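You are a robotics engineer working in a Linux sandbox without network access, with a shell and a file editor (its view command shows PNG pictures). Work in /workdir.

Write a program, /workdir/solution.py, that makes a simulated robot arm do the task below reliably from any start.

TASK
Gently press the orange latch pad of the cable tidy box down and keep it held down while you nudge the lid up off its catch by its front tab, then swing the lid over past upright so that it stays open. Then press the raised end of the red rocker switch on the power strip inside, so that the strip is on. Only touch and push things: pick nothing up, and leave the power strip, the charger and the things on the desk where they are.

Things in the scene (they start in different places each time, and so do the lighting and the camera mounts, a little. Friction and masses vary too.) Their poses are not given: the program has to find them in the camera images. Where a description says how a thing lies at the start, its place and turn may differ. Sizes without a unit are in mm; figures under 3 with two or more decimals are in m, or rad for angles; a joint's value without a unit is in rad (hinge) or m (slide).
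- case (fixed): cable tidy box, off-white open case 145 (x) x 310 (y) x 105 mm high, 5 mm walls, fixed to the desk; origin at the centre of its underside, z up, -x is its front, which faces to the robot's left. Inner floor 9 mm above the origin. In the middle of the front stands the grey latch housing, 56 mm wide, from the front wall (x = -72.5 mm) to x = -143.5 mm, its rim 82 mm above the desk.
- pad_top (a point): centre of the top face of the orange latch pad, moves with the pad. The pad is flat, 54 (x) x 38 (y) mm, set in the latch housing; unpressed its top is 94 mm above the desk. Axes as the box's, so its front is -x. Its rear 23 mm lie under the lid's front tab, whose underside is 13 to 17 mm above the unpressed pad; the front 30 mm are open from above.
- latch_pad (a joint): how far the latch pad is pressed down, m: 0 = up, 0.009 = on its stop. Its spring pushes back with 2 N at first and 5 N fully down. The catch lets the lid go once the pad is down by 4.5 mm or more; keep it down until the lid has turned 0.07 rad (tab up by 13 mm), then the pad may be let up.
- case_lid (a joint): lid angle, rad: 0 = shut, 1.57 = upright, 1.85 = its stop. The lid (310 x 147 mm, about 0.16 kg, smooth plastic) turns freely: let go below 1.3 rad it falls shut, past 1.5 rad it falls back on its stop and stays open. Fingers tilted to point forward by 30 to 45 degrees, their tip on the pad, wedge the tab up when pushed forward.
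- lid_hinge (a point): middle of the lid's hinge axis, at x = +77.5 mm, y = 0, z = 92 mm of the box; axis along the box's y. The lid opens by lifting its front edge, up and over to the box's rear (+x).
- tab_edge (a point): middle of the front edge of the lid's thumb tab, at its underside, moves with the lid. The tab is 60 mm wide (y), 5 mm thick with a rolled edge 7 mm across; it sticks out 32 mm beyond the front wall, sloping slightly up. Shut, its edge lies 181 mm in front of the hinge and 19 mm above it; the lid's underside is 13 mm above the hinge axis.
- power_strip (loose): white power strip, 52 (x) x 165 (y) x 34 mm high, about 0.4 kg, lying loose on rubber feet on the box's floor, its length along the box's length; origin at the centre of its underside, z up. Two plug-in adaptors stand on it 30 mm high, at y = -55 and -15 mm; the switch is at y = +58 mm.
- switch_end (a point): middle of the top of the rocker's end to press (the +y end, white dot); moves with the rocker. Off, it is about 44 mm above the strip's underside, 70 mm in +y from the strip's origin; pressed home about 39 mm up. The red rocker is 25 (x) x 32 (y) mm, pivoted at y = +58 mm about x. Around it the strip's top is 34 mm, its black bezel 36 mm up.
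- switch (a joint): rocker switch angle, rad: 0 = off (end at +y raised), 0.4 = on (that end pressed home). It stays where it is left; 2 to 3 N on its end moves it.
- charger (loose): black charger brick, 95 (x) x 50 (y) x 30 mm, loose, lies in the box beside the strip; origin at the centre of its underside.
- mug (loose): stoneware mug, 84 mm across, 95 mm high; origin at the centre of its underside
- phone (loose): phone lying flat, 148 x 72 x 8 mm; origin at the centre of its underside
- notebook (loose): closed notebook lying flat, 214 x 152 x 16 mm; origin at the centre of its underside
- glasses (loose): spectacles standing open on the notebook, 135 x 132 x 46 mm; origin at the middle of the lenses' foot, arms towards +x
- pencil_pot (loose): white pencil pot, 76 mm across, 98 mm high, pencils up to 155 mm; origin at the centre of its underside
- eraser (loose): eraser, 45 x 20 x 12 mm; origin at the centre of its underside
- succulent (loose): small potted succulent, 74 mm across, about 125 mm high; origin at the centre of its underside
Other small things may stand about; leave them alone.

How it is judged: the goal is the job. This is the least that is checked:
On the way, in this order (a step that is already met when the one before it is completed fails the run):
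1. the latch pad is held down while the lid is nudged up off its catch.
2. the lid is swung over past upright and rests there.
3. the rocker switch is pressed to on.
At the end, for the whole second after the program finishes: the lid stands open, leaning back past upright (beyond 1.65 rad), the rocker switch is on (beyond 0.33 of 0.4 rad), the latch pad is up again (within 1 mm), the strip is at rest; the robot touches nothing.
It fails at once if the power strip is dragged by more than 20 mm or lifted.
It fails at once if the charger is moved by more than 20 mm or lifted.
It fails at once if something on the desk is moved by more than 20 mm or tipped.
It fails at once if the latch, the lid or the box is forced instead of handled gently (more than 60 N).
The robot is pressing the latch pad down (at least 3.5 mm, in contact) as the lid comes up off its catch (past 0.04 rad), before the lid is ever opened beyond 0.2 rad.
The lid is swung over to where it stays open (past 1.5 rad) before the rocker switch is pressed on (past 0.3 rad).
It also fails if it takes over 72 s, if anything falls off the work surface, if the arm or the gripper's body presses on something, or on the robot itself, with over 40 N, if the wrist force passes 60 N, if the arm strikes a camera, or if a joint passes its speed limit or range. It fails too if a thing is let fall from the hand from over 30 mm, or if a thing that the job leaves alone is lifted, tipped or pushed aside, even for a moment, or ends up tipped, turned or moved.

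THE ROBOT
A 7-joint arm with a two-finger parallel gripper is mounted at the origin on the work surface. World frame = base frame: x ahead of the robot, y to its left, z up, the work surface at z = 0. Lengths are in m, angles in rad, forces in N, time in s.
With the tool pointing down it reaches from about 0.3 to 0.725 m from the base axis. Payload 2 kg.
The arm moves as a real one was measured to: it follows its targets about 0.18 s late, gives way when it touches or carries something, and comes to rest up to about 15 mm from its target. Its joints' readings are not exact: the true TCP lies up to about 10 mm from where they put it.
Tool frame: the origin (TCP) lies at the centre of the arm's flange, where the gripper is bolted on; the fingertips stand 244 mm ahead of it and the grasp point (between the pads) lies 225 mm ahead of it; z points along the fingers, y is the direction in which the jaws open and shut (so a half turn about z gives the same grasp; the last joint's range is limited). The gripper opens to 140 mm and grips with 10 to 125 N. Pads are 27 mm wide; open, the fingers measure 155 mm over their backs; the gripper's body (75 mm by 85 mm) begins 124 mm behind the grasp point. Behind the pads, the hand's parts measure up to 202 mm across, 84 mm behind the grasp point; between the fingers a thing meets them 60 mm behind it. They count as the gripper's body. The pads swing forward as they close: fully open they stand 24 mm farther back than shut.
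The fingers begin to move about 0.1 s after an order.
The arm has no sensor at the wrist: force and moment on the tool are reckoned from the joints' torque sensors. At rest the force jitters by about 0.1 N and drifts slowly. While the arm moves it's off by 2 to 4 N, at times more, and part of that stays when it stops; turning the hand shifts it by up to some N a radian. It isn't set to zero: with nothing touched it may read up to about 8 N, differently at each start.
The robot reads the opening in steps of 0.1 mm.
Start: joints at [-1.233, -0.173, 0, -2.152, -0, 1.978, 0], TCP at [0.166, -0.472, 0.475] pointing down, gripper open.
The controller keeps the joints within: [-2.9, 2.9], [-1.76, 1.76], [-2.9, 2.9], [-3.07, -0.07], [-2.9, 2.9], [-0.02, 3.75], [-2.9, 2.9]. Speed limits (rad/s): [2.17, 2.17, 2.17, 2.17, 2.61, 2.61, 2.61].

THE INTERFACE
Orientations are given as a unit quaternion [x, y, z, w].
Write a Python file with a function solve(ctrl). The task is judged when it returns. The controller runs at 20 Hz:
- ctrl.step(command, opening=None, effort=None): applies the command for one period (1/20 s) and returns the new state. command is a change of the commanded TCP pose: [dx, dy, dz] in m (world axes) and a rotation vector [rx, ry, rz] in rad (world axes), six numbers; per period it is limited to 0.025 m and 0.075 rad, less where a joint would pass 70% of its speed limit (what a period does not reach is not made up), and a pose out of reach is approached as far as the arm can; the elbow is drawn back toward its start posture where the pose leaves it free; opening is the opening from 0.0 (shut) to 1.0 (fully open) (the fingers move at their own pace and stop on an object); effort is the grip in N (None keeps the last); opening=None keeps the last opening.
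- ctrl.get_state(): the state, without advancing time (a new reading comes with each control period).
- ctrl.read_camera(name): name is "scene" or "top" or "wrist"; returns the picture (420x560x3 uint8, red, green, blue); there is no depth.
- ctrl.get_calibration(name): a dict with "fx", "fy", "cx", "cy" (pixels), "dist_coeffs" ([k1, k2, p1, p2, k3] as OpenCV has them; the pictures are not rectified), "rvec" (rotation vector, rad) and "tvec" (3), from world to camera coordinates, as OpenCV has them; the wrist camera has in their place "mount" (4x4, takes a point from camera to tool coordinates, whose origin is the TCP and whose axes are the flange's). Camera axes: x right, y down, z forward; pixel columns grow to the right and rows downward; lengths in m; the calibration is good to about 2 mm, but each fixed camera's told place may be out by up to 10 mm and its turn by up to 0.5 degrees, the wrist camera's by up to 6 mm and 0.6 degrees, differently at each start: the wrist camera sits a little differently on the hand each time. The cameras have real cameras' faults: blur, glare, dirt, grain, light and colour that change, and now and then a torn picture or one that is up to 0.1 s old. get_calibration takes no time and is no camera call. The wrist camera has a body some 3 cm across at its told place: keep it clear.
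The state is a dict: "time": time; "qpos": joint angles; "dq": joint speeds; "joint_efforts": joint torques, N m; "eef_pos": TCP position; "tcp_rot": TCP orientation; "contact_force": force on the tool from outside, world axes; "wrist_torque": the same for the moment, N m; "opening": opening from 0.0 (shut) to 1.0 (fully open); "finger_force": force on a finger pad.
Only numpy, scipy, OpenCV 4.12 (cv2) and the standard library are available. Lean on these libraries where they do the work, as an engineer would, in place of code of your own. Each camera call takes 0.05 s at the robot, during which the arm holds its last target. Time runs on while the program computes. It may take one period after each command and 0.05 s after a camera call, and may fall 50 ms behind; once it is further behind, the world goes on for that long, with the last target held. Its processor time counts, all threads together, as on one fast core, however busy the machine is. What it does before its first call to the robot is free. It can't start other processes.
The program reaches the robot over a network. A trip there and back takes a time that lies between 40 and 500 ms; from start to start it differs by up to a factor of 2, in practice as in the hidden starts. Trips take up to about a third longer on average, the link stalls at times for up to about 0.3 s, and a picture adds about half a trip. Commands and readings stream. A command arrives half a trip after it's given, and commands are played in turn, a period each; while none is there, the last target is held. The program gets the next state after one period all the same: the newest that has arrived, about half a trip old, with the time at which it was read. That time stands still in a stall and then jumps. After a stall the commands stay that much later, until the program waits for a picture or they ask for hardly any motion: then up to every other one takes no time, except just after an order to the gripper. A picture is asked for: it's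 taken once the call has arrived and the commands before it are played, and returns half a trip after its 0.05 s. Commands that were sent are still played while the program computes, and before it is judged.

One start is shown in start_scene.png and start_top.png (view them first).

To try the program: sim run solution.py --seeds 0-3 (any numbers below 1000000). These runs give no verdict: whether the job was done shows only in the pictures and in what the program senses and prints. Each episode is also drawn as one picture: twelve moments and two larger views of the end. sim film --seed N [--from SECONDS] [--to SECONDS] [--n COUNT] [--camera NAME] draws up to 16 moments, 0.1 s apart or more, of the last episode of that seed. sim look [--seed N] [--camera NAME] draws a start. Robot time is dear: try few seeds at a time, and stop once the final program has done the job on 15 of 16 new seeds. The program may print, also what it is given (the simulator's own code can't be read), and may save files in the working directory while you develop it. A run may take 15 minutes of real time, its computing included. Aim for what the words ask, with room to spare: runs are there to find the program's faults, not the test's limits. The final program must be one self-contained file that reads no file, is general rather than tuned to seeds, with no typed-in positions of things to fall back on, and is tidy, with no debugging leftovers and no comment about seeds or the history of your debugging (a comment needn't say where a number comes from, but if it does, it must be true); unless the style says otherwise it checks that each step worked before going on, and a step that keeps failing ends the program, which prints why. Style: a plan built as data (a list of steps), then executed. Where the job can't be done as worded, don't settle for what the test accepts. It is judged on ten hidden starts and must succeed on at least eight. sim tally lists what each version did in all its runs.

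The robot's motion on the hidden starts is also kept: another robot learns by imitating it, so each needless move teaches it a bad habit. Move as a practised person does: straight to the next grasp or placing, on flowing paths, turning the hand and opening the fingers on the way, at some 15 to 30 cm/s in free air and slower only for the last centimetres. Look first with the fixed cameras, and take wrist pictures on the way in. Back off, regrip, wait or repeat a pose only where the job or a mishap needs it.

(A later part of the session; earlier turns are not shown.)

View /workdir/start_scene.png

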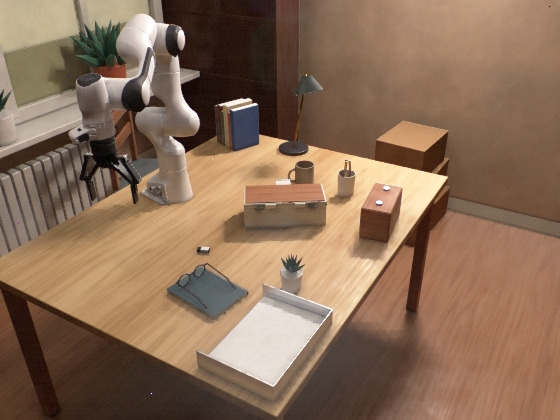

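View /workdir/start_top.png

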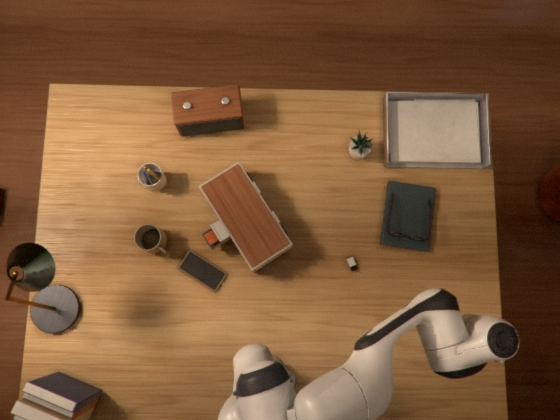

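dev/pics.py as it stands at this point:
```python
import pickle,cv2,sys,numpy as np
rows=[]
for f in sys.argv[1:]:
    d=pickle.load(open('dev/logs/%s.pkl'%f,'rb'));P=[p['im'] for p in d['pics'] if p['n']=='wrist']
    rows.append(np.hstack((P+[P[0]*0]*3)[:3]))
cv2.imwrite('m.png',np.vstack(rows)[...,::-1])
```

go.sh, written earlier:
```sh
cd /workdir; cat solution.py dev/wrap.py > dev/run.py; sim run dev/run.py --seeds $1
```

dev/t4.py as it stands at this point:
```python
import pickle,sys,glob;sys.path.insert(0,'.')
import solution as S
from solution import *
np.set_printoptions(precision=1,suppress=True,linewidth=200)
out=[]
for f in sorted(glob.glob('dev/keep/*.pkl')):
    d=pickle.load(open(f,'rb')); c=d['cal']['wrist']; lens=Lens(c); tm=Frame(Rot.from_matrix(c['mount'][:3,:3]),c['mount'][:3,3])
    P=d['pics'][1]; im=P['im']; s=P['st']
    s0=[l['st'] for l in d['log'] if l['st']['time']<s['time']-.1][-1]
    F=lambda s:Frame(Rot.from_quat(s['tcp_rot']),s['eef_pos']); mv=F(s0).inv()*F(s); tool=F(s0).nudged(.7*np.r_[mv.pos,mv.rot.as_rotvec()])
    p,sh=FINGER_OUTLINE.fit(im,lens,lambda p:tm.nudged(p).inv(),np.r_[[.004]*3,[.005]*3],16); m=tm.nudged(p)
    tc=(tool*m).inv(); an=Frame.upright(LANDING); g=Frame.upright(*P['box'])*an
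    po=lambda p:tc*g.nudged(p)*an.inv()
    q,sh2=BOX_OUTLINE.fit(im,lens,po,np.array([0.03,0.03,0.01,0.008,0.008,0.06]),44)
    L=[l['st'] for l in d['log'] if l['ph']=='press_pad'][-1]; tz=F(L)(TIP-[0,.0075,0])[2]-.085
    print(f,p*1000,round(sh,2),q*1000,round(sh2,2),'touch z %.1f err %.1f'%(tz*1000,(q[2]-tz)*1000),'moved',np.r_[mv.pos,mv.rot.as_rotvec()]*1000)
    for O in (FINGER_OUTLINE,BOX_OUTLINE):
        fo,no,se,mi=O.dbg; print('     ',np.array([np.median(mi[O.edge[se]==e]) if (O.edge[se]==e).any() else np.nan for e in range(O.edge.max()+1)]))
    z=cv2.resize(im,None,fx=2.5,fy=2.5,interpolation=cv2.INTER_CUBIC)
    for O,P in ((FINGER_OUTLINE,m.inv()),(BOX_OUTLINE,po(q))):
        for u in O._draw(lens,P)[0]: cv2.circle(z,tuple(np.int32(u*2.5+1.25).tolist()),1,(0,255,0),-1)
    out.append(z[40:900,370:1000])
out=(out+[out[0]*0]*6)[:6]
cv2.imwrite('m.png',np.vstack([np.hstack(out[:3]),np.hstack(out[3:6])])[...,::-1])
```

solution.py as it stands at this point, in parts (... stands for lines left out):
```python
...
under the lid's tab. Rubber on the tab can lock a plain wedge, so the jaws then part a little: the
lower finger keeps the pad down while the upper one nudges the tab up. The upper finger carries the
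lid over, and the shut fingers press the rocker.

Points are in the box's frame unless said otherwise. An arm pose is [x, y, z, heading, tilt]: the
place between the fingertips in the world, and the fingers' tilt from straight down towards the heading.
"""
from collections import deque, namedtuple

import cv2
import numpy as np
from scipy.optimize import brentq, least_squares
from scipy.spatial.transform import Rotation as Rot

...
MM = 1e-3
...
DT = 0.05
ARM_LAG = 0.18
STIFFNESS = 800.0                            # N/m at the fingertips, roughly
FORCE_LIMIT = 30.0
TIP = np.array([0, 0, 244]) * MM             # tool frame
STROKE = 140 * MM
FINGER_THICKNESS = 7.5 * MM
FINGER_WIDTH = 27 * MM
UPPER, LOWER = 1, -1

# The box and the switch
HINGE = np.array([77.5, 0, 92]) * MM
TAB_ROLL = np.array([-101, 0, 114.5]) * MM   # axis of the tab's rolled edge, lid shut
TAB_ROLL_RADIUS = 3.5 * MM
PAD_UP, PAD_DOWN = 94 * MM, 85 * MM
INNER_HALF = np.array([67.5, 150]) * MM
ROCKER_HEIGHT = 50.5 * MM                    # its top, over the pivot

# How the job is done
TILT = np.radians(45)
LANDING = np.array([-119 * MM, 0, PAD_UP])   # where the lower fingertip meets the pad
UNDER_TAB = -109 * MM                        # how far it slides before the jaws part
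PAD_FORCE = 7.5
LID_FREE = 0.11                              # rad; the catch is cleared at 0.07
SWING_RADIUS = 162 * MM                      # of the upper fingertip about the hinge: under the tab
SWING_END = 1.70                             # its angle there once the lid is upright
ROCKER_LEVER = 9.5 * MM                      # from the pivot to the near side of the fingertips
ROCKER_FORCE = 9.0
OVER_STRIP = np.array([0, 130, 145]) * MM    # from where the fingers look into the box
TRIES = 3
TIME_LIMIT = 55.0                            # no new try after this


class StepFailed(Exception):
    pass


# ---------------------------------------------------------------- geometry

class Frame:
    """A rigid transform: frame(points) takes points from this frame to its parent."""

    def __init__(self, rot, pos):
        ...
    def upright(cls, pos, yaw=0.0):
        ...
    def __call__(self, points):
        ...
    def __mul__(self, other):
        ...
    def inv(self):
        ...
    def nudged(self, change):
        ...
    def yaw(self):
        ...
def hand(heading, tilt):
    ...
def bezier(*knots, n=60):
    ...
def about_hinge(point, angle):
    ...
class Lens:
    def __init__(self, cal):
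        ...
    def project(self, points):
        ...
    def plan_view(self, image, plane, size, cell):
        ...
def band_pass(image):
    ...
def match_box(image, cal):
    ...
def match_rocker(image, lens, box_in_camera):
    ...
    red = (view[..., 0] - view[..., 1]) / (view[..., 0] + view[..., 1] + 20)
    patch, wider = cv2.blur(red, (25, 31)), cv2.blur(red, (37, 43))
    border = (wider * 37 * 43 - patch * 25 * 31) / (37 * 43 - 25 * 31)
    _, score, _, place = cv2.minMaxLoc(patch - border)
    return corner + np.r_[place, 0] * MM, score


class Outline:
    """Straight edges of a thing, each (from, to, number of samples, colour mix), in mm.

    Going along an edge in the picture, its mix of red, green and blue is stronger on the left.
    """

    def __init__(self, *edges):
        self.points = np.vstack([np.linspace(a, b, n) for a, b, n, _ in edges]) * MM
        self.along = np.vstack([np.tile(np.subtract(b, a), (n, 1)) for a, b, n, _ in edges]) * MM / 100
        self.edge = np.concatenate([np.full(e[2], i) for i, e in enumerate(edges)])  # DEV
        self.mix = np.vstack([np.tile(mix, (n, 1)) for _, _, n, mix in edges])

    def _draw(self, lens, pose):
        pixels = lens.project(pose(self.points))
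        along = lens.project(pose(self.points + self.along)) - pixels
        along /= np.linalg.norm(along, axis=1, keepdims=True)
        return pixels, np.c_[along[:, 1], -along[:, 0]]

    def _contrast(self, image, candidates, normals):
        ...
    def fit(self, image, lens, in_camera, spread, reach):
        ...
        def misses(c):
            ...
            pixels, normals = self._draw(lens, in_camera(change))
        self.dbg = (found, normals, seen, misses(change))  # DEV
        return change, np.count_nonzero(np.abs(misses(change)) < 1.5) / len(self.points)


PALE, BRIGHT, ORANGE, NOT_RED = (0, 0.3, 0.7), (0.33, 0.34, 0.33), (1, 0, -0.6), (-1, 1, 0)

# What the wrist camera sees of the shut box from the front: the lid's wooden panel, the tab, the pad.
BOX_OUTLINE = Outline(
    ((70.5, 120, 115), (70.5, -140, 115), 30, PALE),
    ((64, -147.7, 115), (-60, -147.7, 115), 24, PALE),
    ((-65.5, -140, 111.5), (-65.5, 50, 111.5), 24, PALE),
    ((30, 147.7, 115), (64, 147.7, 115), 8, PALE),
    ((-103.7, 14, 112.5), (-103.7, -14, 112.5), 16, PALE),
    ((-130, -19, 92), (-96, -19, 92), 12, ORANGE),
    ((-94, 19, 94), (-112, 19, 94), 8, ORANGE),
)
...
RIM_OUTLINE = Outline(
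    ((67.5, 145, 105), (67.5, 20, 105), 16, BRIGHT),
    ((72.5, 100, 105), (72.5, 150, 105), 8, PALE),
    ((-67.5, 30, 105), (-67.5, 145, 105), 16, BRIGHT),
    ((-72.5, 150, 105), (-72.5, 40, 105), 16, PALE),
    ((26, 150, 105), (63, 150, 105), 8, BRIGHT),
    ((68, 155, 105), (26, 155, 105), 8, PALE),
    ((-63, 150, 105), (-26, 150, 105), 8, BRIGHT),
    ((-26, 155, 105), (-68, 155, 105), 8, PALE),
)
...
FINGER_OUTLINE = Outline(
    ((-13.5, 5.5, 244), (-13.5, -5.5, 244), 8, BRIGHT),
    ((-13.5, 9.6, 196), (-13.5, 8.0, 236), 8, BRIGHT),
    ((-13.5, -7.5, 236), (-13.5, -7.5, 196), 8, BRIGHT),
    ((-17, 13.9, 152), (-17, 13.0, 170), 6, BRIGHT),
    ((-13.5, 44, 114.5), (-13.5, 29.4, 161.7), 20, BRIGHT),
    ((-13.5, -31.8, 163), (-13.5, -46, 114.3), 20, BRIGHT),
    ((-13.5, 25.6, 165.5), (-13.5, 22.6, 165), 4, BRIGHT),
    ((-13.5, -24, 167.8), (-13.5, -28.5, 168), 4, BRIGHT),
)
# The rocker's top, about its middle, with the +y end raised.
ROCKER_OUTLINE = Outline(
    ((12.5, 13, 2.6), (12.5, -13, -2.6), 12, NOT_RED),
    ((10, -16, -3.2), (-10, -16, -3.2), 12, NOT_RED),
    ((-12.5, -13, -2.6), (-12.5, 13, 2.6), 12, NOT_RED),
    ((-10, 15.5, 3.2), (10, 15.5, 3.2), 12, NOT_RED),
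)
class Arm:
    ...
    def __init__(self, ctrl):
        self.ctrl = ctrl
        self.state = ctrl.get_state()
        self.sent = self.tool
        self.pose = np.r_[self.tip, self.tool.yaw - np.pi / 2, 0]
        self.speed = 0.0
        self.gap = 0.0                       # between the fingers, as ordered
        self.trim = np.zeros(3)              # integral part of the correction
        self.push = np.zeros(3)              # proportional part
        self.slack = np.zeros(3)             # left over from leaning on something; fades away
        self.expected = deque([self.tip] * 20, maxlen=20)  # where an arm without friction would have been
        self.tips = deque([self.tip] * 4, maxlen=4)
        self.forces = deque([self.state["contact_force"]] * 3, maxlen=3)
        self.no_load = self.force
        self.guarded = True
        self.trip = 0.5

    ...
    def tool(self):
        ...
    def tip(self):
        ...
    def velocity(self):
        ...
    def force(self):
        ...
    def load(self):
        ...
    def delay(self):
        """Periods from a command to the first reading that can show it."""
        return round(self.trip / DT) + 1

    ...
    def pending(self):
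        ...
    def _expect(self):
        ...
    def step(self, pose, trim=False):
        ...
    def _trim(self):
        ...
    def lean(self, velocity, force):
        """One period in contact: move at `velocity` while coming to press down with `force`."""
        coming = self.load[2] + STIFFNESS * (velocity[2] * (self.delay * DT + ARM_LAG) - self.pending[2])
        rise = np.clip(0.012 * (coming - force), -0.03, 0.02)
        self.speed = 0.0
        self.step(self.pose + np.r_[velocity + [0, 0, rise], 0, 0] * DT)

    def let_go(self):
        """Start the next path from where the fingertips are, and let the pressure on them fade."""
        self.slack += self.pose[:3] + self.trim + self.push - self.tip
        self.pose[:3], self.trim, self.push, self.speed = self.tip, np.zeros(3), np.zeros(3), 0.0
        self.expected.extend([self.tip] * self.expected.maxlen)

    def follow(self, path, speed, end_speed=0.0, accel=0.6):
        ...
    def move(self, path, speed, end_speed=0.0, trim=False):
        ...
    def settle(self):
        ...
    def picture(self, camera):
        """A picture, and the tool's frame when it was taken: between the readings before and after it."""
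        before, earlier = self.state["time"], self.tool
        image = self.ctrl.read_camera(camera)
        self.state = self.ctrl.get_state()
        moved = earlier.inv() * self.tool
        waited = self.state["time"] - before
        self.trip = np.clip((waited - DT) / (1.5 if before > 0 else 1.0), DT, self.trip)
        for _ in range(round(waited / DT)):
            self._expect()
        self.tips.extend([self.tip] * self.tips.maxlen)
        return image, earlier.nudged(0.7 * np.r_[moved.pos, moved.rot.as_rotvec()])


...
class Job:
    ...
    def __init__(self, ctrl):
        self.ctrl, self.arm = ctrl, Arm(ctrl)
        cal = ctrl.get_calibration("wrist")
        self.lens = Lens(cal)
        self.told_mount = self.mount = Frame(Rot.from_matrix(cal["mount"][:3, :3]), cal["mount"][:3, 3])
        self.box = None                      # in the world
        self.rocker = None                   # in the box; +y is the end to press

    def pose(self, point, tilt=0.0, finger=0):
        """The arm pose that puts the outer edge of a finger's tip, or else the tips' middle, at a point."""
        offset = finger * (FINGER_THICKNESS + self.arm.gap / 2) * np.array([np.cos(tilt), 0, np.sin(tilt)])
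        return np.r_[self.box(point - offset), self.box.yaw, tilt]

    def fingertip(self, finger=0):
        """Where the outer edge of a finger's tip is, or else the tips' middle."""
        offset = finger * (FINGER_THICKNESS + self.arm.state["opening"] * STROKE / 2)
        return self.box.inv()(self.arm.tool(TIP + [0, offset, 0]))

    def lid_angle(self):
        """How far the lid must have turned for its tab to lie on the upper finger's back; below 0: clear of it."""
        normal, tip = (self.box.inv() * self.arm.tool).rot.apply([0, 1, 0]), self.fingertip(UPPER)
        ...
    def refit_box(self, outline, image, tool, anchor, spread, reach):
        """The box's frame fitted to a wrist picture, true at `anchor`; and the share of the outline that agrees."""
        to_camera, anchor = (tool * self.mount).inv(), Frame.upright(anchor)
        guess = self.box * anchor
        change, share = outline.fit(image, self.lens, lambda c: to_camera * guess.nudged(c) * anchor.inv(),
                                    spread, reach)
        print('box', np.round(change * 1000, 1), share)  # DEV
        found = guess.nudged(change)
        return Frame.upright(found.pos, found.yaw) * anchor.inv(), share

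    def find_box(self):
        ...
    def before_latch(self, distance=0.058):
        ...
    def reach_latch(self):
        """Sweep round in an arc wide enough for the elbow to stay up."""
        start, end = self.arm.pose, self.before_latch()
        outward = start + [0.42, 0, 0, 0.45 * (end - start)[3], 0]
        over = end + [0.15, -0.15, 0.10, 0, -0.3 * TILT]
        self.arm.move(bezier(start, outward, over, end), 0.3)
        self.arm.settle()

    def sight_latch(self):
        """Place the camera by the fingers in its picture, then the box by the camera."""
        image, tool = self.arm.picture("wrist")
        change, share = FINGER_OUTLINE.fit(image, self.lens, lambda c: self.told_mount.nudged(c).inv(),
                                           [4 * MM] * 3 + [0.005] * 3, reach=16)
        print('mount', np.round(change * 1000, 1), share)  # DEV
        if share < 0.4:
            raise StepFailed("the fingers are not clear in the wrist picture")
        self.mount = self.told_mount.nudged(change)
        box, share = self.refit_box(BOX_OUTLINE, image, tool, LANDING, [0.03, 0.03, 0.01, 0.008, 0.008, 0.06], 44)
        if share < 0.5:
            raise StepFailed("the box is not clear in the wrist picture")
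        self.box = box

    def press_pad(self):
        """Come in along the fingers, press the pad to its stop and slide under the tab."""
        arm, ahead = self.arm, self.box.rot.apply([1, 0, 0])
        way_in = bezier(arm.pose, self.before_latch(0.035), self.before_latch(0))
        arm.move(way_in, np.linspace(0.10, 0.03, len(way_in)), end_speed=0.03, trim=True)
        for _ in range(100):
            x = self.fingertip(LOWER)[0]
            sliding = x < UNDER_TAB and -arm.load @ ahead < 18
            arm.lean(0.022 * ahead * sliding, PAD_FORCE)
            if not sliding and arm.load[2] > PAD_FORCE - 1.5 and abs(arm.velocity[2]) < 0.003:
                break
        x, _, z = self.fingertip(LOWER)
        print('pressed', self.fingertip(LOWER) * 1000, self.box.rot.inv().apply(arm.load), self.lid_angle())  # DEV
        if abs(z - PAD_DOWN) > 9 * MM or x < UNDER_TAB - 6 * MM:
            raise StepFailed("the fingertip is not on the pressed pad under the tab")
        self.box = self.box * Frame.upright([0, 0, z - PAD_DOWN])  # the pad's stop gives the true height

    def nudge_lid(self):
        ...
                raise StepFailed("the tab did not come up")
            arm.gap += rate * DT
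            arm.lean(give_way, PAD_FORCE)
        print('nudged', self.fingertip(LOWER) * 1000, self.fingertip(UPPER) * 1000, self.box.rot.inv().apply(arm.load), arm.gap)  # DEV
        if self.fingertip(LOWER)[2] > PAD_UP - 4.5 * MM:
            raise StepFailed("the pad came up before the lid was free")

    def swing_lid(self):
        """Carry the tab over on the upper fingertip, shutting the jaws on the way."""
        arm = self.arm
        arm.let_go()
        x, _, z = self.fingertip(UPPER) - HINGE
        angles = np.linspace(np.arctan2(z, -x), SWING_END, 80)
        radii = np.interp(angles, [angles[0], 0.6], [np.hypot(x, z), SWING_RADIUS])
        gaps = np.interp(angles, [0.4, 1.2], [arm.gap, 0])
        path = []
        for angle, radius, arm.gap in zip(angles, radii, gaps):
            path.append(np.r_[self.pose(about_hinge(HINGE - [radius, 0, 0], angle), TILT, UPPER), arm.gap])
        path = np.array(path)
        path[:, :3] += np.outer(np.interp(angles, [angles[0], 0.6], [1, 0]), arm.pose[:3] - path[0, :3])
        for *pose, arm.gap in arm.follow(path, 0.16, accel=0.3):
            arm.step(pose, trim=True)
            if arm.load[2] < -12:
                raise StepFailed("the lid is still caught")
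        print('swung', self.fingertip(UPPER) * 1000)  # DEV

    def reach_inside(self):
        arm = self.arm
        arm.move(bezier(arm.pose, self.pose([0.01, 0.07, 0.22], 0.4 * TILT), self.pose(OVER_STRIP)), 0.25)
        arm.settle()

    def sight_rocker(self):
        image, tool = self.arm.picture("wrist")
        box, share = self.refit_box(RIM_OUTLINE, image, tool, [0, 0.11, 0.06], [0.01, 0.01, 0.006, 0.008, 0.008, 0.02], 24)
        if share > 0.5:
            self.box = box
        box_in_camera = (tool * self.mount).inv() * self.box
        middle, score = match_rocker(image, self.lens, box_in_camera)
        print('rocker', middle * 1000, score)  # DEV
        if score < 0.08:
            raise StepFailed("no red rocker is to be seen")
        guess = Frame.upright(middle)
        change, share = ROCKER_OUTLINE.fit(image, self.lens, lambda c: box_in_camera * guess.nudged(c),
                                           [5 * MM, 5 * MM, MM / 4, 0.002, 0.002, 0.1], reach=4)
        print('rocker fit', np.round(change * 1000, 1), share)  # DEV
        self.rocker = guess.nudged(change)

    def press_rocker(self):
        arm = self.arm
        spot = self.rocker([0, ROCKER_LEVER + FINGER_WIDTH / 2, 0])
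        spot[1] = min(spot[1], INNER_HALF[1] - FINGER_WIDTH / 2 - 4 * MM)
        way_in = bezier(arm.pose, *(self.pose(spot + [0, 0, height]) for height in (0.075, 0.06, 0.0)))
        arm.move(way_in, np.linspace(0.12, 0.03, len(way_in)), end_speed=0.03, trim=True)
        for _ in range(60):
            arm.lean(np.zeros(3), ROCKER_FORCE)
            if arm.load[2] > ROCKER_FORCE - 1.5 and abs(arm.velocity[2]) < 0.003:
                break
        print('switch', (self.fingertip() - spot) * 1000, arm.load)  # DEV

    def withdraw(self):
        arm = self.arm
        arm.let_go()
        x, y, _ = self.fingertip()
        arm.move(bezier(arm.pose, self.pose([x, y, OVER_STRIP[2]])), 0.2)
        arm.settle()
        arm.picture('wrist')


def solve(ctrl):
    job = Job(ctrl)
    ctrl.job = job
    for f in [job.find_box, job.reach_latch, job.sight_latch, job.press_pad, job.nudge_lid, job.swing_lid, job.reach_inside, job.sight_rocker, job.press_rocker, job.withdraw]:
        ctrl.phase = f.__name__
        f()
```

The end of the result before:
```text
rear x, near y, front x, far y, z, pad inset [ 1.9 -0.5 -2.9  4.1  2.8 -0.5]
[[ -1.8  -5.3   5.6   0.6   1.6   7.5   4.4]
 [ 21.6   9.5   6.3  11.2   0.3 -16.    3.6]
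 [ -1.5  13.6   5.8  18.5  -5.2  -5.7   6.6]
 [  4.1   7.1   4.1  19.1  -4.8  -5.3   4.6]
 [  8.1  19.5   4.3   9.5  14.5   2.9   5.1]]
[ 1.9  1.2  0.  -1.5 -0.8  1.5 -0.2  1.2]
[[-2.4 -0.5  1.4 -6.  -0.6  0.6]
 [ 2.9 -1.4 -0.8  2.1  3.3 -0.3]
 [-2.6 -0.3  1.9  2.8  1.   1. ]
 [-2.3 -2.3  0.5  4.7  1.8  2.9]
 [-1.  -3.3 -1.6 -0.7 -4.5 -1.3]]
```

```bash
cd /workdir; python3 - <<'E'
s=open('solution.py').read()
a=s.index("# What the wrist camera sees of the shut box"); b=s.index("# The rocker's top")
s=s[:a]+'''# The shut box seen from the front: the lid's wooden panel, the tab's edge, the pad's sides.
BOX_OUTLINE = Outline(
    ((72, 140, 117.5), (72, -140, 117.5), 32, PALE),
    ((65, -148.5, 117.5), (-62, -148.5, 117.5), 24, PALE),
    ((-68, -140, 114), (-68, 100, 114), 28, PALE),
    ((0, 151, 117.5), (65, 151, 117.5), 14, PALE),
    ((-103.7, 14, 112.5), (-103.7, -14, 112.5), 16, PALE),
    ((-130, -19.5, 92), (-96, -19.5, 92), 12, ORANGE),
    ((-94, 19.5, 94), (-122, 19.5, 94), 12, ORANGE),
)
# The rim of the open box, inner and outer edges, leaving out the hinges, the latch and the cable notches.
RIM_OUTLINE = Outline(*(
    (a, b, n, mix) if sx * sy > 0 else (b, a, n, mix)
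    for sx in (1, -1) for sy in (1, -1)
    for (x0, y0), (x1, y1), n, mix in [((67.5, 145), (67.5, 20), 16, BRIGHT), ((72.5, 100), (72.5, 150), 10, PALE),
                                       ((26, 150), (63, 150), 8, BRIGHT), ((68, 155), (26, 155), 8, PALE)]
    for a, b in [((sx * x0, sy * y0, 105), (sx * x1, sy * y1, 105))]
))
# The shut fingers and their links, in the tool frame.
FINGER_OUTLINE = Outline(
    ((-12.3, 5.5, 244), (-12.3, -5.5, 244), 8, BRIGHT),
    ((-13.5, 8.8, 196), (-13.5, 7.2, 236), 8, BRIGHT),
    ((-13.5, -7.5, 236), (-13.5, -7.5, 196), 8, BRIGHT),
    ((-17, 14.6, 152), (-17, 13.7, 170), 6, BRIGHT),
    ((-13.5, 44.4, 114.5), (-13.5, 29.8, 161.7), 20, BRIGHT),
    ((-13.5, -30.8, 163), (-13.5, -45, 114.3), 20, BRIGHT),
    ((-13.5, 25.6, 165.5), (-13.5, 22.6, 165), 4, BRIGHT),
    ((-13, -24, 167.8), (-13, -28.5, 168), 4, BRIGHT),
)
# The part of the wrist picture that the shut hand leaves free, in pixels.
PAST_THE_HAND = np.array([(5, 5), (555, 5), (555, 355), (395, 258), (345, 248), (332, 216), (292, 216),
                          (285, 260), (250, 262), (70, 415), (5, 415)], np.float32)
'''+s[b:]
s=s.replace('''    def _draw(self''','''    def within(self, region, lens, pose):
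        """The part of the outline that shows inside a polygon of the picture."""
        shows = [cv2.pointPolygonTest(region, tuple(pixel), False) > 0 for pixel in lens.project(pose(self.points))]
        if sum(shows) < 20:
            raise StepFailed("the box is out of the wrist camera's view")
        part = copy.copy(self)
        part.points, part.along, part.mix = self.points[shows], self.along[shows], self.mix[shows]
        return part

    def _draw(self''').replace("from collections","import copy\nfrom collections")
s=s.replace('''        guess = self.box * anchor
        change, share = outline.fit''','''        guess = self.box * anchor
        outline = outline.within(PAST_THE_HAND, self.lens, to_camera * self.box)
        change, share = outline.fit''')
s=s.replace('''class Outline:''','''def woodiness(image, lens, points):
    """How much redder than blue the picture is at these points of the camera's frame."""
    pixels = np.clip(lens.project(points).round().astype(int), 0, np.array(image.shape[1::-1]) - 1)
    red, _, blue = image[pixels[:, 1], pixels[:, 0]].astype(float).T
    return np.median((red - blue) / (red + blue + 20))


class Outline:''')
s=s.replace("        self.trip = 0.5\n","        self.trips = []                      # over the network and back, s\n").replace("return round(self.trip / DT) + 1","return round(np.clip(np.median(self.trips), DT, 0.5) / DT) + 1")
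s=s.replace("self.trip = np.clip((waited - DT) / (1.5 if before > 0 else 1.0), DT, self.trip)","self.trips.append((waited - DT) / (1.5 if before > 0 else 1.0))")
s=s.replace("UNDER_TAB = -109","UNDER_TAB = -112").replace("PAD_FORCE = 7.5","PAD_FORCE = 8.0").replace("SWING_RADIUS = 162","SWING_RADIUS = 164")
s=s.replace("SWING_END = 1.70                             # its angle there once the lid is upright","SWING_END = 1.82                             # its angle there once the lid leans back, short of the stop")
s=s.replace("OVER_STRIP = np.array([0, 130, 145]) * MM    # from where the fingers look into the box","HOVER = 140 * MM                             # height of the fingertips for looking into the box")
s=s.replace("ROCKER_HEIGHT =","LID_STOP = 1.85\nROCKER_HEIGHT =")
s=s.replace("        self.rocker = None                   # in the box; +y is the end to press","        self.rocker = None                   # in the box; +y is the end to press\n        self.view_inside = None")
a=s.index("    def swing_lid")
s=s[:a]+'''    def swing_lid(self):
        """Carry the tab over on the upper fingertip, shutting the jaws on the way."""
        arm = self.arm
        arm.let_go()
        x, _, z = self.fingertip(UPPER) - HINGE
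        angles = np.linspace(np.arctan2(z, -x), SWING_END, 80)
        # At the end the fingers drift outwards, clear of the lid's hook, so that the lid can fall away.
        radii = np.interp(angles, [angles[0], 0.6, 1.4, SWING_END],
                          [np.hypot(x, z), SWING_RADIUS, SWING_RADIUS, SWING_RADIUS + 13 * MM])
        gaps = np.interp(angles, [0.4, 1.1], [arm.gap, 0])
        path = np.array([[*self.pose(about_hinge(HINGE - [radius, 0, 0], angle), TILT, UPPER, gap), gap]
                         for angle, radius, gap in zip(angles, radii, gaps)])
        path[:, :3] += np.outer(np.interp(angles, [angles[0], 0.6], [1, 0]), arm.pose[:3] - path[0, :3])
        for *pose, gap in arm.follow(path, 0.16, accel=0.3):
            arm.gap = gap
            arm.step(pose, trim=True)
            if arm.load[2] < -12:
                raise StepFailed("the lid is still caught")
        arm.settle()
        print('swung', self.fingertip(UPPER) * 1000)  # DEV

    def find_rocker(self):
        """A first look into the box. From here the hand can hide only its +y end, so look there if nothing shows."""
        image, tool = self.arm.picture("wrist")
        middle, score = match_rocker(image, self.lens, (tool * self.mount).inv() * self.box)
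        print('rocker0', middle * 1000, score)  # DEV
        self.rocker = Frame.upright(middle if score > ROCKER_SCORE else [0, INNER_HALF[1], ROCKER_HEIGHT])

    def spot(self, height):
        """Where the fingertips' middle goes, at this height, to bear on the rocker's end and miss the walls."""
        room = INNER_HALF - [20 * MM, FINGER_WIDTH / 2 + 4 * MM]
        return np.r_[np.clip(self.rocker([0, ROCKER_LEVER + FINGER_WIDTH / 2, 0])[:2], -room, room), height]

    def reach_rocker(self):
        arm, (_, _, z), end = self.arm, self.fingertip(), self.spot(HOVER)
        arm.move(bezier(arm.pose, self.pose([end[0], 0.6 * end[1], z], 0.4 * TILT), self.pose(end)), 0.25)
        arm.settle()

    def check_lid(self):
        """An open lid shows its underside, as pale as the box's inside; otherwise wood shows there."""
        self.view_inside = image, tool = self.arm.picture("wrist")
        box_in_camera = (tool * self.mount).inv() * self.box
        ys = self.fingertip()[1] + np.linspace(-0.09, 0, 10)
        underside = [about_hinge(HINGE + [-r, y, 0.013], LID_STOP) for r in np.linspace(0.04, 0.11, 8) for y in ys]
        rear_wall = [[INNER_HALF[0], y, z] for z in np.linspace(0.04, 0.08, 5) for y in ys]
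        lid, wall = (woodiness(image, self.lens, box_in_camera(points)) for points in (underside, rear_wall))
        print('lid', lid, wall)  # DEV
        if max(lid - wall, wall - 0.1) > 0.13:
            raise StepFailed("the lid does not stand open")

    def sight_rocker(self):
        image, tool = self.view_inside
        box, share = self.refit_box(RIM_OUTLINE, image, tool, self.rocker.pos, [0.01, 0.01, 0.005, 0.008, 0.008, 0.02], 16)
        if share > 0.4:
            self.box = box
        box_in_camera = (tool * self.mount).inv() * self.box
        middle, score = match_rocker(image, self.lens, box_in_camera)
        print('rocker', middle * 1000, score)  # DEV
        if score < ROCKER_SCORE:
            raise StepFailed("no red rocker is to be seen")
        guess = Frame.upright(middle)
        change, share = ROCKER_OUTLINE.fit(image, self.lens, lambda c: box_in_camera * guess.nudged(c),
                                           [5 * MM, 5 * MM, MM / 4, 0.002, 0.002, 0.05], reach=4)
        print('rocker fit', np.round(change * 1000, 1), share)  # DEV
        self.rocker = guess.nudged(change)
        if share < 0.6:
            raise StepFailed("the rocker is not clear in the wrist picture")

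    def press_rocker(self):
        """Press until the rocker's end is felt to be home."""
        arm = self.arm
        way_in = bezier(arm.pose, *(self.pose(self.spot(ROCKER_HEIGHT + above)) for above in (0.07, 0.055, 0)))
        arm.move(way_in, np.linspace(0.12, 0.03, len(way_in)), end_speed=0.03, trim=True)
        for _ in range(80):
            arm.lean(np.zeros(3), ROCKER_FORCE)
            if arm.bottomed(ROCKER_FORCE):
                break
        else:
            raise StepFailed("the rocker's stop was not felt")
        across, along, height = self.rocker.inv()(self.fingertip())
        lever = along - FINGER_WIDTH / 2
        print('switch', across * 1000, lever * 1000, height * 1000, arm.load)  # DEV
        if abs(across) > 12 * MM or abs(lever - ROCKER_LEVER) > 4.5 * MM or not -9 * MM < height < 5 * MM:
            raise StepFailed("the fingertips did not stop on the rocker's end")

    def withdraw(self):
        arm = self.arm
        arm.let_go()
        x, y, _ = self.fingertip()
        arm.move(bezier(arm.pose, self.pose([x, y, HOVER])), 0.2)
        arm.settle()
        if self.fingertip()[2] < HOVER - 25 * MM:
            raise StepFailed("the fingers are still in the box")

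    def back_to_latch(self):
        """Draw the fingers back along their length and return to the place before the latch."""
        arm = self.arm
        arm.let_go()
        arm.gap = 0.0
        back = self.pose(self.fingertip() + [-0.05, 0, 0.05], TILT)
        arm.move(bezier(arm.pose, back, self.before_latch()), 0.15)
        arm.settle()

    def shove_lid(self):
        """Push over a lid that has come to lean on the hand."""
        self.arm.move(bezier(self.arm.pose, self.pose([0.062, self.fingertip()[1], 0.16])), 0.1)
        self.arm.settle()

    def stay(self):
        """Hold still for a fresh picture."""


# When a step fails, its next remedy is carried out and the plan resumes at the step that the remedy names.
Step = namedtuple("Step", "name action remedies")
Remedy = namedtuple("Remedy", "action resume")

FROM_THE_LATCH = Remedy(Job.back_to_latch, "sight the latch")
LOOK_INSIDE_AGAIN = Remedy(Job.stay, "check the lid")

PLAN = [
    Step("find the box", Job.find_box, [Remedy(Job.stay, "find the box")] * 3),
    Step("reach the latch", Job.reach_latch, []),
    Step("sight the latch", Job.sight_latch, [Remedy(Job.stay, "sight the latch")] * 3),
    Step("press the pad", Job.press_pad, [FROM_THE_LATCH] * 2),
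    Step("nudge the lid off its catch", Job.nudge_lid, [FROM_THE_LATCH] * 2),
    Step("swing the lid over", Job.swing_lid, [FROM_THE_LATCH] * 2),
    Step("find the rocker", Job.find_rocker, []),
    Step("reach over the rocker", Job.reach_rocker, []),
    Step("check the lid", Job.check_lid,
         [LOOK_INSIDE_AGAIN, Remedy(Job.shove_lid, "reach over the rocker"), FROM_THE_LATCH]),
    Step("sight the rocker", Job.sight_rocker, [LOOK_INSIDE_AGAIN, Remedy(Job.stay, "reach over the rocker")] * 2),
    Step("press the rocker", Job.press_rocker, [Remedy(Job.withdraw, "check the lid")] * 2),
    Step("withdraw", Job.withdraw, [Remedy(Job.stay, "withdraw")]),
]


def solve(ctrl):
    job, names = Job(ctrl), [step.name for step in PLAN]
    ctrl.job = job  # DEV
    remedies = {step.name: list(step.remedies) for step in PLAN}
    index = 0
    while index < len(PLAN):
        step = PLAN[index]
        ctrl.phase = step.action.__name__  # DEV
        try:
            step.action(job)
            index += 1
        except StepFailed as failure:
            print(f"Could not {step.name}: {failure}.")
            if not remedies[step.name] or job.arm.state["time"] > TIME_LIMIT:
                print("Giving up.")
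                return
            remedy = remedies[step.name].pop(0)
            job.arm.guarded = False          # the force that stopped the step takes a moment to fade
            remedy.action(job)
            job.arm.guarded = True
            index = names.index(remedy.resume)
    print("The lid stands open and the rocker has been pressed home.")
'''
s=s.replace('''finger=0):
        """The arm pose that puts the outer edge of a finger's tip, or else the tips' middle, at a point."""
        offset = finger * (FINGER_THICKNESS + self.arm.gap / 2)''','''finger=0, gap=0.0):
        """The arm pose that puts the outer edge of a finger's tip, or else the tips' middle, at a point."""
        offset = finger * (FINGER_THICKNESS + gap / 2)''')
s=s.replace("TRIES = 3\n","ROCKER_SCORE = 0.08\n")
s=s.replace("    def let_go(self):",'''    def bottomed(self, force):
        """Whether the fingertips have come to rest on something, pressing with about this force."""
        return self.load[2] > force - 1.5 and abs(self.velocity[2]) < 0.003

    def let_go(self):''')
s=s.replace("""            if not sliding and arm.load[2] > PAD_FORCE - 1.5 and abs(arm.velocity[2]) < 0.003:
                break
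""","""            if not sliding and arm.bottomed(PAD_FORCE):
                break
        else:
            raise StepFailed("the pad's stop was not felt")
""")
open('solution.py','w').write(s)
E
cat > dev/t6.py <<'E'
import pickle,sys,glob;sys.path.insert(0,'.')
from solution import *
np.set_printoptions(precision=1,suppress=True,linewidth=200)
class C:
    def __init__(s,d): s.d=d
    def get_state(s): return s.d['log'][0]['st']
    def get_calibration(s,n): return s.d['cal'][n]
for f in sorted(glob.glob('dev/keep/*.pkl')):
    d=pickle.load(open(f,'rb')); print('==',f)
    for P in d['pics'][1:]:
        j=Job(C(d)); j.box=Frame.upright(*P['box']); j.arm.state=P['st']; j.arm.picture=lambda n:(P['im'],j.arm.tool)
        if P['ph']=='sight_latch': j.sight_latch(); continue
        j.box=Frame.upright(*d['pics'][2]['box'])*Frame.upright([.004,0,0]); j.mount=Frame(Rot.from_quat(P['mount'][0]),P['mount'][1]); j.rocker=Frame.upright(j.fingertip()*[1,1,0]+[0,-.02,.05])
        for a in (j.check_lid,j.sight_rocker):
            try: a()
            except StepFailed as e: print('FAIL',e)
E
python3 dev/t6.py
```

```text
== dev/keep/15008.pkl
mount [-2.5 -0.2  1.1 -4.1 -0.3  0.6] 0.8846153846153846
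box [-1.7 -4.3  6.8  5.7  0.3  9.8] 0.8508771929824561
== dev/keep/31049.pkl
mount [ 3.1 -1.3 -0.6  2.6  1.8 -0.5] 0.782051282051282
box [ 19.    9.1   8.2   9.2   2.2 -18.1] 0.8103448275862069
lid 0.06066734074823053 0.03799360758841118
box [ 12.5  -7.    4.2   1.5   0.2 -32.5] 0.9850746268656716
rocker [  2.5 113.   50.5] 0.32798945903778076
rocker fit [-0.1  2.8  0.   0.   0.  -5.7] 1.0
lid 0.06521862417058924 0.06359231411862991
box [  6.6  -6.4   2.1   0.2  -0.6 -27.7] 0.8875
rocker [  2.5 117.   50.5] 0.3204914331436157
rocker fit [-0.   0.3  0.  -0.   0.   1.2] 1.0
== dev/keep/52336.pkl
mount [-2.6 -0.4  1.7  2.4 -0.2 -0.3] 0.9102564102564102
box [  2.7  15.9   7.7  13.9 -15.6  -9.8] 0.9175257731958762
lid 0.21638836288517818 0.027528149005577186
FAIL the lid does not stand open
box [ 8.6 -6.8  4.3  1.   0.5  7.3] 0.6086956521739131
rocker [12.5 -2.  50.5] 0.28759029507637024
rocker fit [-0.2 -1.2  0.  -0.1 -0.  -0.2] 0.8125
lid 0.03496053808793456 0.04813617151296023
box [  5.5 -11.3  -7.8   0.1  -1.3   2.6] 0.7865168539325843
rocker [16.5  0.  50.5] 0.28932708501815796
rocker fit [  0.5   0.6   0.   -0.    0.  -22.6] 0.9583333333333334
== dev/keep/97499.pkl
mount [-2.1 -2.4  0.8  4.  -0.   1.4] 0.8589743589743589
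box [  7.1   8.8   3.9  14.5 -12.  -11.6] 0.9158878504672897
lid 0.22685185185185186 0.3224557715887196
FAIL the lid does not stand open
box [-2.   0.  -0.3  0.1 -0.  -0.6] 0.1864406779661017
rocker [  25.5 -149.    50.5] 0.03842727094888687
FAIL no red rocker is to be seen
== dev/keep/99770.pkl
mount [-1.3 -3.2 -1.5 -0.4 -3.3 -2.1] 0.9615384615384616
box [ 9.1 20.5  4.8  3.5 -1.   3.1] 0.8869565217391304
lid 0.24097938892728338 0.056564890920719146
FAIL the lid does not stand open
box [ 7.1 -9.3  4.2 -0.4 -0.4 -1.5] 0.6944444444444444
rocker [-6.5  0.  50.5] 0.30354535579681396
rocker fit [ 0.8  0.   0.  -0.   0.  24.9] 0.75
lid 0.0552612118839445 0.04428904428904429
box [  6.2  -8.8   3.4  -0.4  -0.8 -13.1] 0.6333333333333333
rocker [-4.5 -5.  50.5] 0.2179686278104782
rocker fit [-0.8  2.1 -0.   0.   0.   4.5] 0.8958333333333334
```

```bash
cd /workdir; python3 - <<'E'
s=open('solution.py').read()
a=s.index("    def find_rocker"); b=s.index("    def sight_rocker")
s=s[:a]+'''    def check_lid(self):
        """A lid that leans back shows its underside, as pale as the box's inside; otherwise wood shows there."""
        self.view_inside = image, tool = self.arm.picture("wrist")
        box_in_camera = (tool * self.mount).inv() * self.box
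        ys = np.linspace(-0.13, -0.04, 10)
        underside = [about_hinge(HINGE + [-r, y, 0.013], LID_STOP) for r in np.linspace(0.11, 0.135, 5) for y in ys]
        rear_wall = [[INNER_HALF[0], y, z] for z in np.linspace(0.06, 0.09, 5) for y in ys]
        lid, wall = (woodiness(image, self.lens, box_in_camera(points)) for points in (underside, rear_wall))
        print('lid', lid, wall)  # DEV
        if max(lid - wall, wall - 0.1) > 0.13:
            raise StepFailed("the lid does not stand open")

    def find_rocker(self):
        """In the same picture the hand can hide only the box's +y end, so look there next if no rocker shows."""
        image, tool = self.view_inside
        middle, score = match_rocker(image, self.lens, (tool * self.mount).inv() * self.box)
        print('rocker0', middle * 1000, score)  # DEV
        self.rocker = Frame.upright(middle if score > ROCKER_SCORE else [0, INNER_HALF[1], ROCKER_HEIGHT])

    def over_rocker(self, height):
        """The arm pose at this height from which the fingertips bear on the rocker's end and miss the walls."""
        room = INNER_HALF - [20 * MM, self.stance.half_length + 4 * MM]
        xy = np.clip(self.rocker([0, ROCKER_LEVER + self.stance.half_length, 0])[:2], -room, room)
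        return self.pose([*xy, height], self.stance.tilt) + [0, 0, 0, self.stance.turn, 0]

    def reach_rocker(self):
        self.stance = BY_THE_WALL if INNER_HALF[1] - self.rocker.pos[1] < 65 * MM else IN_THE_CLEAR
        start, end = self.arm.pose, self.over_rocker(HOVER)
        self.arm.move(bezier(start, start + (end - start) * [0.8, 0.8, 0, 0.5, 0.8], end), 0.28)
        self.arm.settle()

'''+s[b:]
s=s.replace('''    def sight_rocker(self):
        image, tool = self.view_inside''','''    def sight_rocker(self):
        """Place the box anew by its rim, then the rocker in the box."""
        image, tool = self.arm.picture("wrist")''')
s=s.replace("self.pose(self.spot(ROCKER_HEIGHT + above))","self.over_rocker(ROCKER_HEIGHT + above)").replace("lever = along - FINGER_WIDTH / 2","lever = along - self.stance.half_length")
s=s.replace('''        x, y, _ = self.fingertip()
        arm.move(bezier(arm.pose, self.pose([x, y, HOVER])), 0.2)''','''        arm.move(bezier(arm.pose, arm.pose + [0, 0, HOVER - self.fingertip()[2], 0, 0]), 0.2)''')
a=s.index("    def shove_lid"); b=s.index("    def stay")
s=s[:a]+s[b:]
a=s.index('    Step("find the rocker"'); b=s.index('    Step("withdraw"')
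s=s[:a]+'''    Step("check the lid", Job.check_lid, [Remedy(Job.stay, "check the lid")] * 2 + [FROM_THE_LATCH]),
    Step("find the rocker", Job.find_rocker, []),
    Step("reach over the rocker", Job.reach_rocker, []),
    Step("sight the rocker", Job.sight_rocker, [Remedy(Job.stay, "sight the rocker")] * 3),
    Step("press the rocker", Job.press_rocker, [Remedy(Job.withdraw, "sight the rocker")] * 2),
'''+s[b:]
s=s.replace('LOOK_INSIDE_AGAIN = Remedy(Job.stay, "check the lid")\n','')
s=s.replace("        self.view_inside = None","        self.stance = None\n        self.view_inside = None")
s=s.replace('''no new try after this
''','''no new try after this

# How the hand stands to press the rocker; half_length is that of the shut fingertips along the strip.
Stance = namedtuple("Stance", "turn tilt half_length")
IN_THE_CLEAR = Stance(0.0, 0.0, FINGER_WIDTH / 2)
BY_THE_WALL = Stance(-np.pi / 2, -0.1, FINGER_THICKNESS)  # thin side on, leaning away from the end wall
''').replace("ROCKER_LEVER = 9.5","ROCKER_LEVER = 9.0")
open('solution.py','w').write(s)
E
rm dev/logs/*; sh dev/go.sh 0-1; sh dev/go.sh 6;  sh dev/go.sh 9; python3 dev/pics.py $(ls -tr dev/logs | tail -4 | sed 's/.pkl//')
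```

View /workdir/m.png

```text
seed 0: ran (20.61 s, 0.13 s of it while the program computed)
  peaks (forces smoothed over 0.04 s; joint_speed as a share of its limit): {'wrist_N': 10.48, 'joint_speed': 0.37}
  printed:
    top [ 0.457 -0.006  0.   ] -1.4835298641951802 0.8041303157806396
    mount [-2.1 -2.4  0.8  4.  -0.   1.4] 0.8589743589743589
    box [ 5.8  7.5  3.2 13.5 -9.9 -9. ] 0.9345794392523364
    pressed [-106.50123626    2.80128561   86.35999544] [-5.22667406  0.47222479  6.58362166] -0.0379355132396596
    nudged [-116.69938316    3.51800749   84.57628682] [-84.23402596   2.01814614 117.41210564] [ 1.55612829 -1.27470881  6.79597331] 0.04025000000000002
    swung [119.84194207  -2.46833685 259.2094174 ]
    lid 0.0 0.0
    rocker0 [  5.5 113.   50.5] 0.19366095960140228
    box [ 4.1 -6.3 -1.   0.5  0.1  5.7] 0.49230769230769234
    rocker [ -1.5 116.   50.5] 0.235931396484375
    rocker fit [ 0.8 -0.3  0.  -0.  -0.  10.1] 0.9791666666666666
    switch -0.10025175708332738 11.4523484915457 -1.2940501618007167 [-3.5084192   0.42643305  7.65015749]
    The lid stands open and the rocker has been pressed home.
    LOG /workdir/dev/logs/97499.pkl
seed 1: ran (22.1 s, 0.14 s of it while the program computed)
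  peaks (forces smoothed over 0.04 s; joint_speed as a share of its limit): {'wrist_N': 11.35, 'joint_speed': 0.47}
  printed:
    top [0.535 0.069 0.   ] -0.9162978572970231 0.8439556360244751
    mount [ 3.2 -1.3 -0.6  2.8  0.7 -1.3] 0.7435897435897436
    box [ 19.9  10.5   7.2  10.6   0.1 -16.2] 0.8392857142857143
    pressed [-105.53036961    5.497083     83.01584755] [-2.99501129 -1.93937611  6.6490243 ] -0.049498610615124956
    nudged [-111.50112196    6.26227149   84.42278815] [-82.12394653   6.15072093 114.71815282] [ 0.43848451 -2.97035876  7.60611589] 0.03675000000000002
    swung [113.85931074  -5.93535227 259.15267204]
    lid 0.0996785740375484 0.04414550966275105
    rocker0 [  5.5 112.   50.5] 0.3324829339981079
    box [ 6.  -8.2 -1.5  2.3  0.7 11.1] 0.7538461538461538
    rocker [  1.5 116.   50.5] 0.29786935448646545
    rocker fit [ 0.3  0.4  0.  -0.  -0.  -1.7] 1.0
    switch -0.6767873625111851 11.609935935825995 -1.1127836834283062 [-1.43763715 -2.70277881  7.58662736]
    The lid stands open and the rocker has been pressed home.
    LOG /workdir/dev/logs/31049.pkl
seed 0 drawn, picture: /workdir/pics/film_13_0.png
seed 1 drawn, picture: /workdir/pics/film_13_1.png
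2 run
seed 6: ran (21.38 s, 0.11 s of it while the program computed)
  peaks (forces smoothed over 0.04 s; joint_speed as a share of its limit): {'wrist_N': 10.47, 'joint_speed': 0.46}
  printed:
    top [0.619 0.012 0.   ] -1.2653637076958888 0.8144876956939697
    mount [-2.6 -0.4  1.7  2.4 -0.2 -0.3] 0.9102564102564102
    box [ 0.1 14.8  4.8 13.  -9.9 -8.9] 0.9805825242718447
    pressed [-103.13796675    5.71141675   86.80120814] [-4.52468521 -0.35328119  6.5291932 ] -0.02098732804504031
    nudged [-110.85644016    6.09776109   84.45933155] [-81.52868379   4.99765193 115.47485131] [ 0.67494723 -0.21728145  6.46329473] 0.03675000000000002
    swung [114.12395166  -6.07733595 257.14764085]
    lid 0.0 0.033932135728542916
    rocker0 [16.5 -5.  50.5] 0.2750234007835388
    box [ 6.8  4.3  1.6 -0.7  0.5 -2.3] 0.6060606060606061
    rocker [ 11.5 -14.   50.5] 0.2993218004703522
    rocker fit [ 1.3 -0.8  0.  -0.   0.   5.7] 1.0
    switch -1.420359564852855 12.450187959318534 -6.330076671304336 [-2.50949311 -0.09620288  7.78203707]
    The lid stands open and the rocker has been pressed home.
    LOG /workdir/dev/logs/52336.pkl
seed 6 drawn, picture: /workdir/pics/film_14_6.png
1 run
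seed 9: ran (20.07 s, 0.12 s of it while the program computed)
  peaks (forces smoothed over 0.04 s; joint_speed as a share of its limit): {'wrist_N': 11.57, 'joint_speed': 0.58}
  printed:
    top [ 0.538 -0.159  0.   ] -1.0471975511965976 0.7607743144035339
    mount [-2.5 -0.2  1.1 -4.1 -0.3  0.6] 0.8846153846153846
    box [-2.3 -4.2  5.3  4.5  2.  11. ] 0.8706896551724138
    pressed [-104.43286172    1.42544134   84.0563873 ] [-5.11882386 -4.18333833  6.66011162] -0.03914909487081092
    nudged [-108.87561813    2.4432118    84.77289354] [-80.80442489   2.37773405 114.3810651 ] [-2.46033278 -6.91578923  6.74935912] 0.03675000000000002
    swung [116.43969085  -1.74741001 259.14471186]
    lid 0.06403940886699508 0.052109181141439205
    rocker0 [ 8.5 -8.  50.5] 0.1915605366230011
    box [ 4.7  0.1  2.1 -5.1  0.3  2.6] 0.7857142857142857
    rocker [  4.5 -13.   50.5] 0.23924127221107483
    rocker fit [-0.   0.5  0.  -0.  -0.  10.9] 1.0
    switch 0.2355700563253342 11.852672097796631 -4.96492475163754 [-1.71954129 -0.612983    7.50066171]
    The lid stands open and the rocker has been pressed home.
    LOG /workdir/dev/logs/15008.pkl
seed 9 drawn, picture: /workdir/pics/film_15_9.png
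1 run
```

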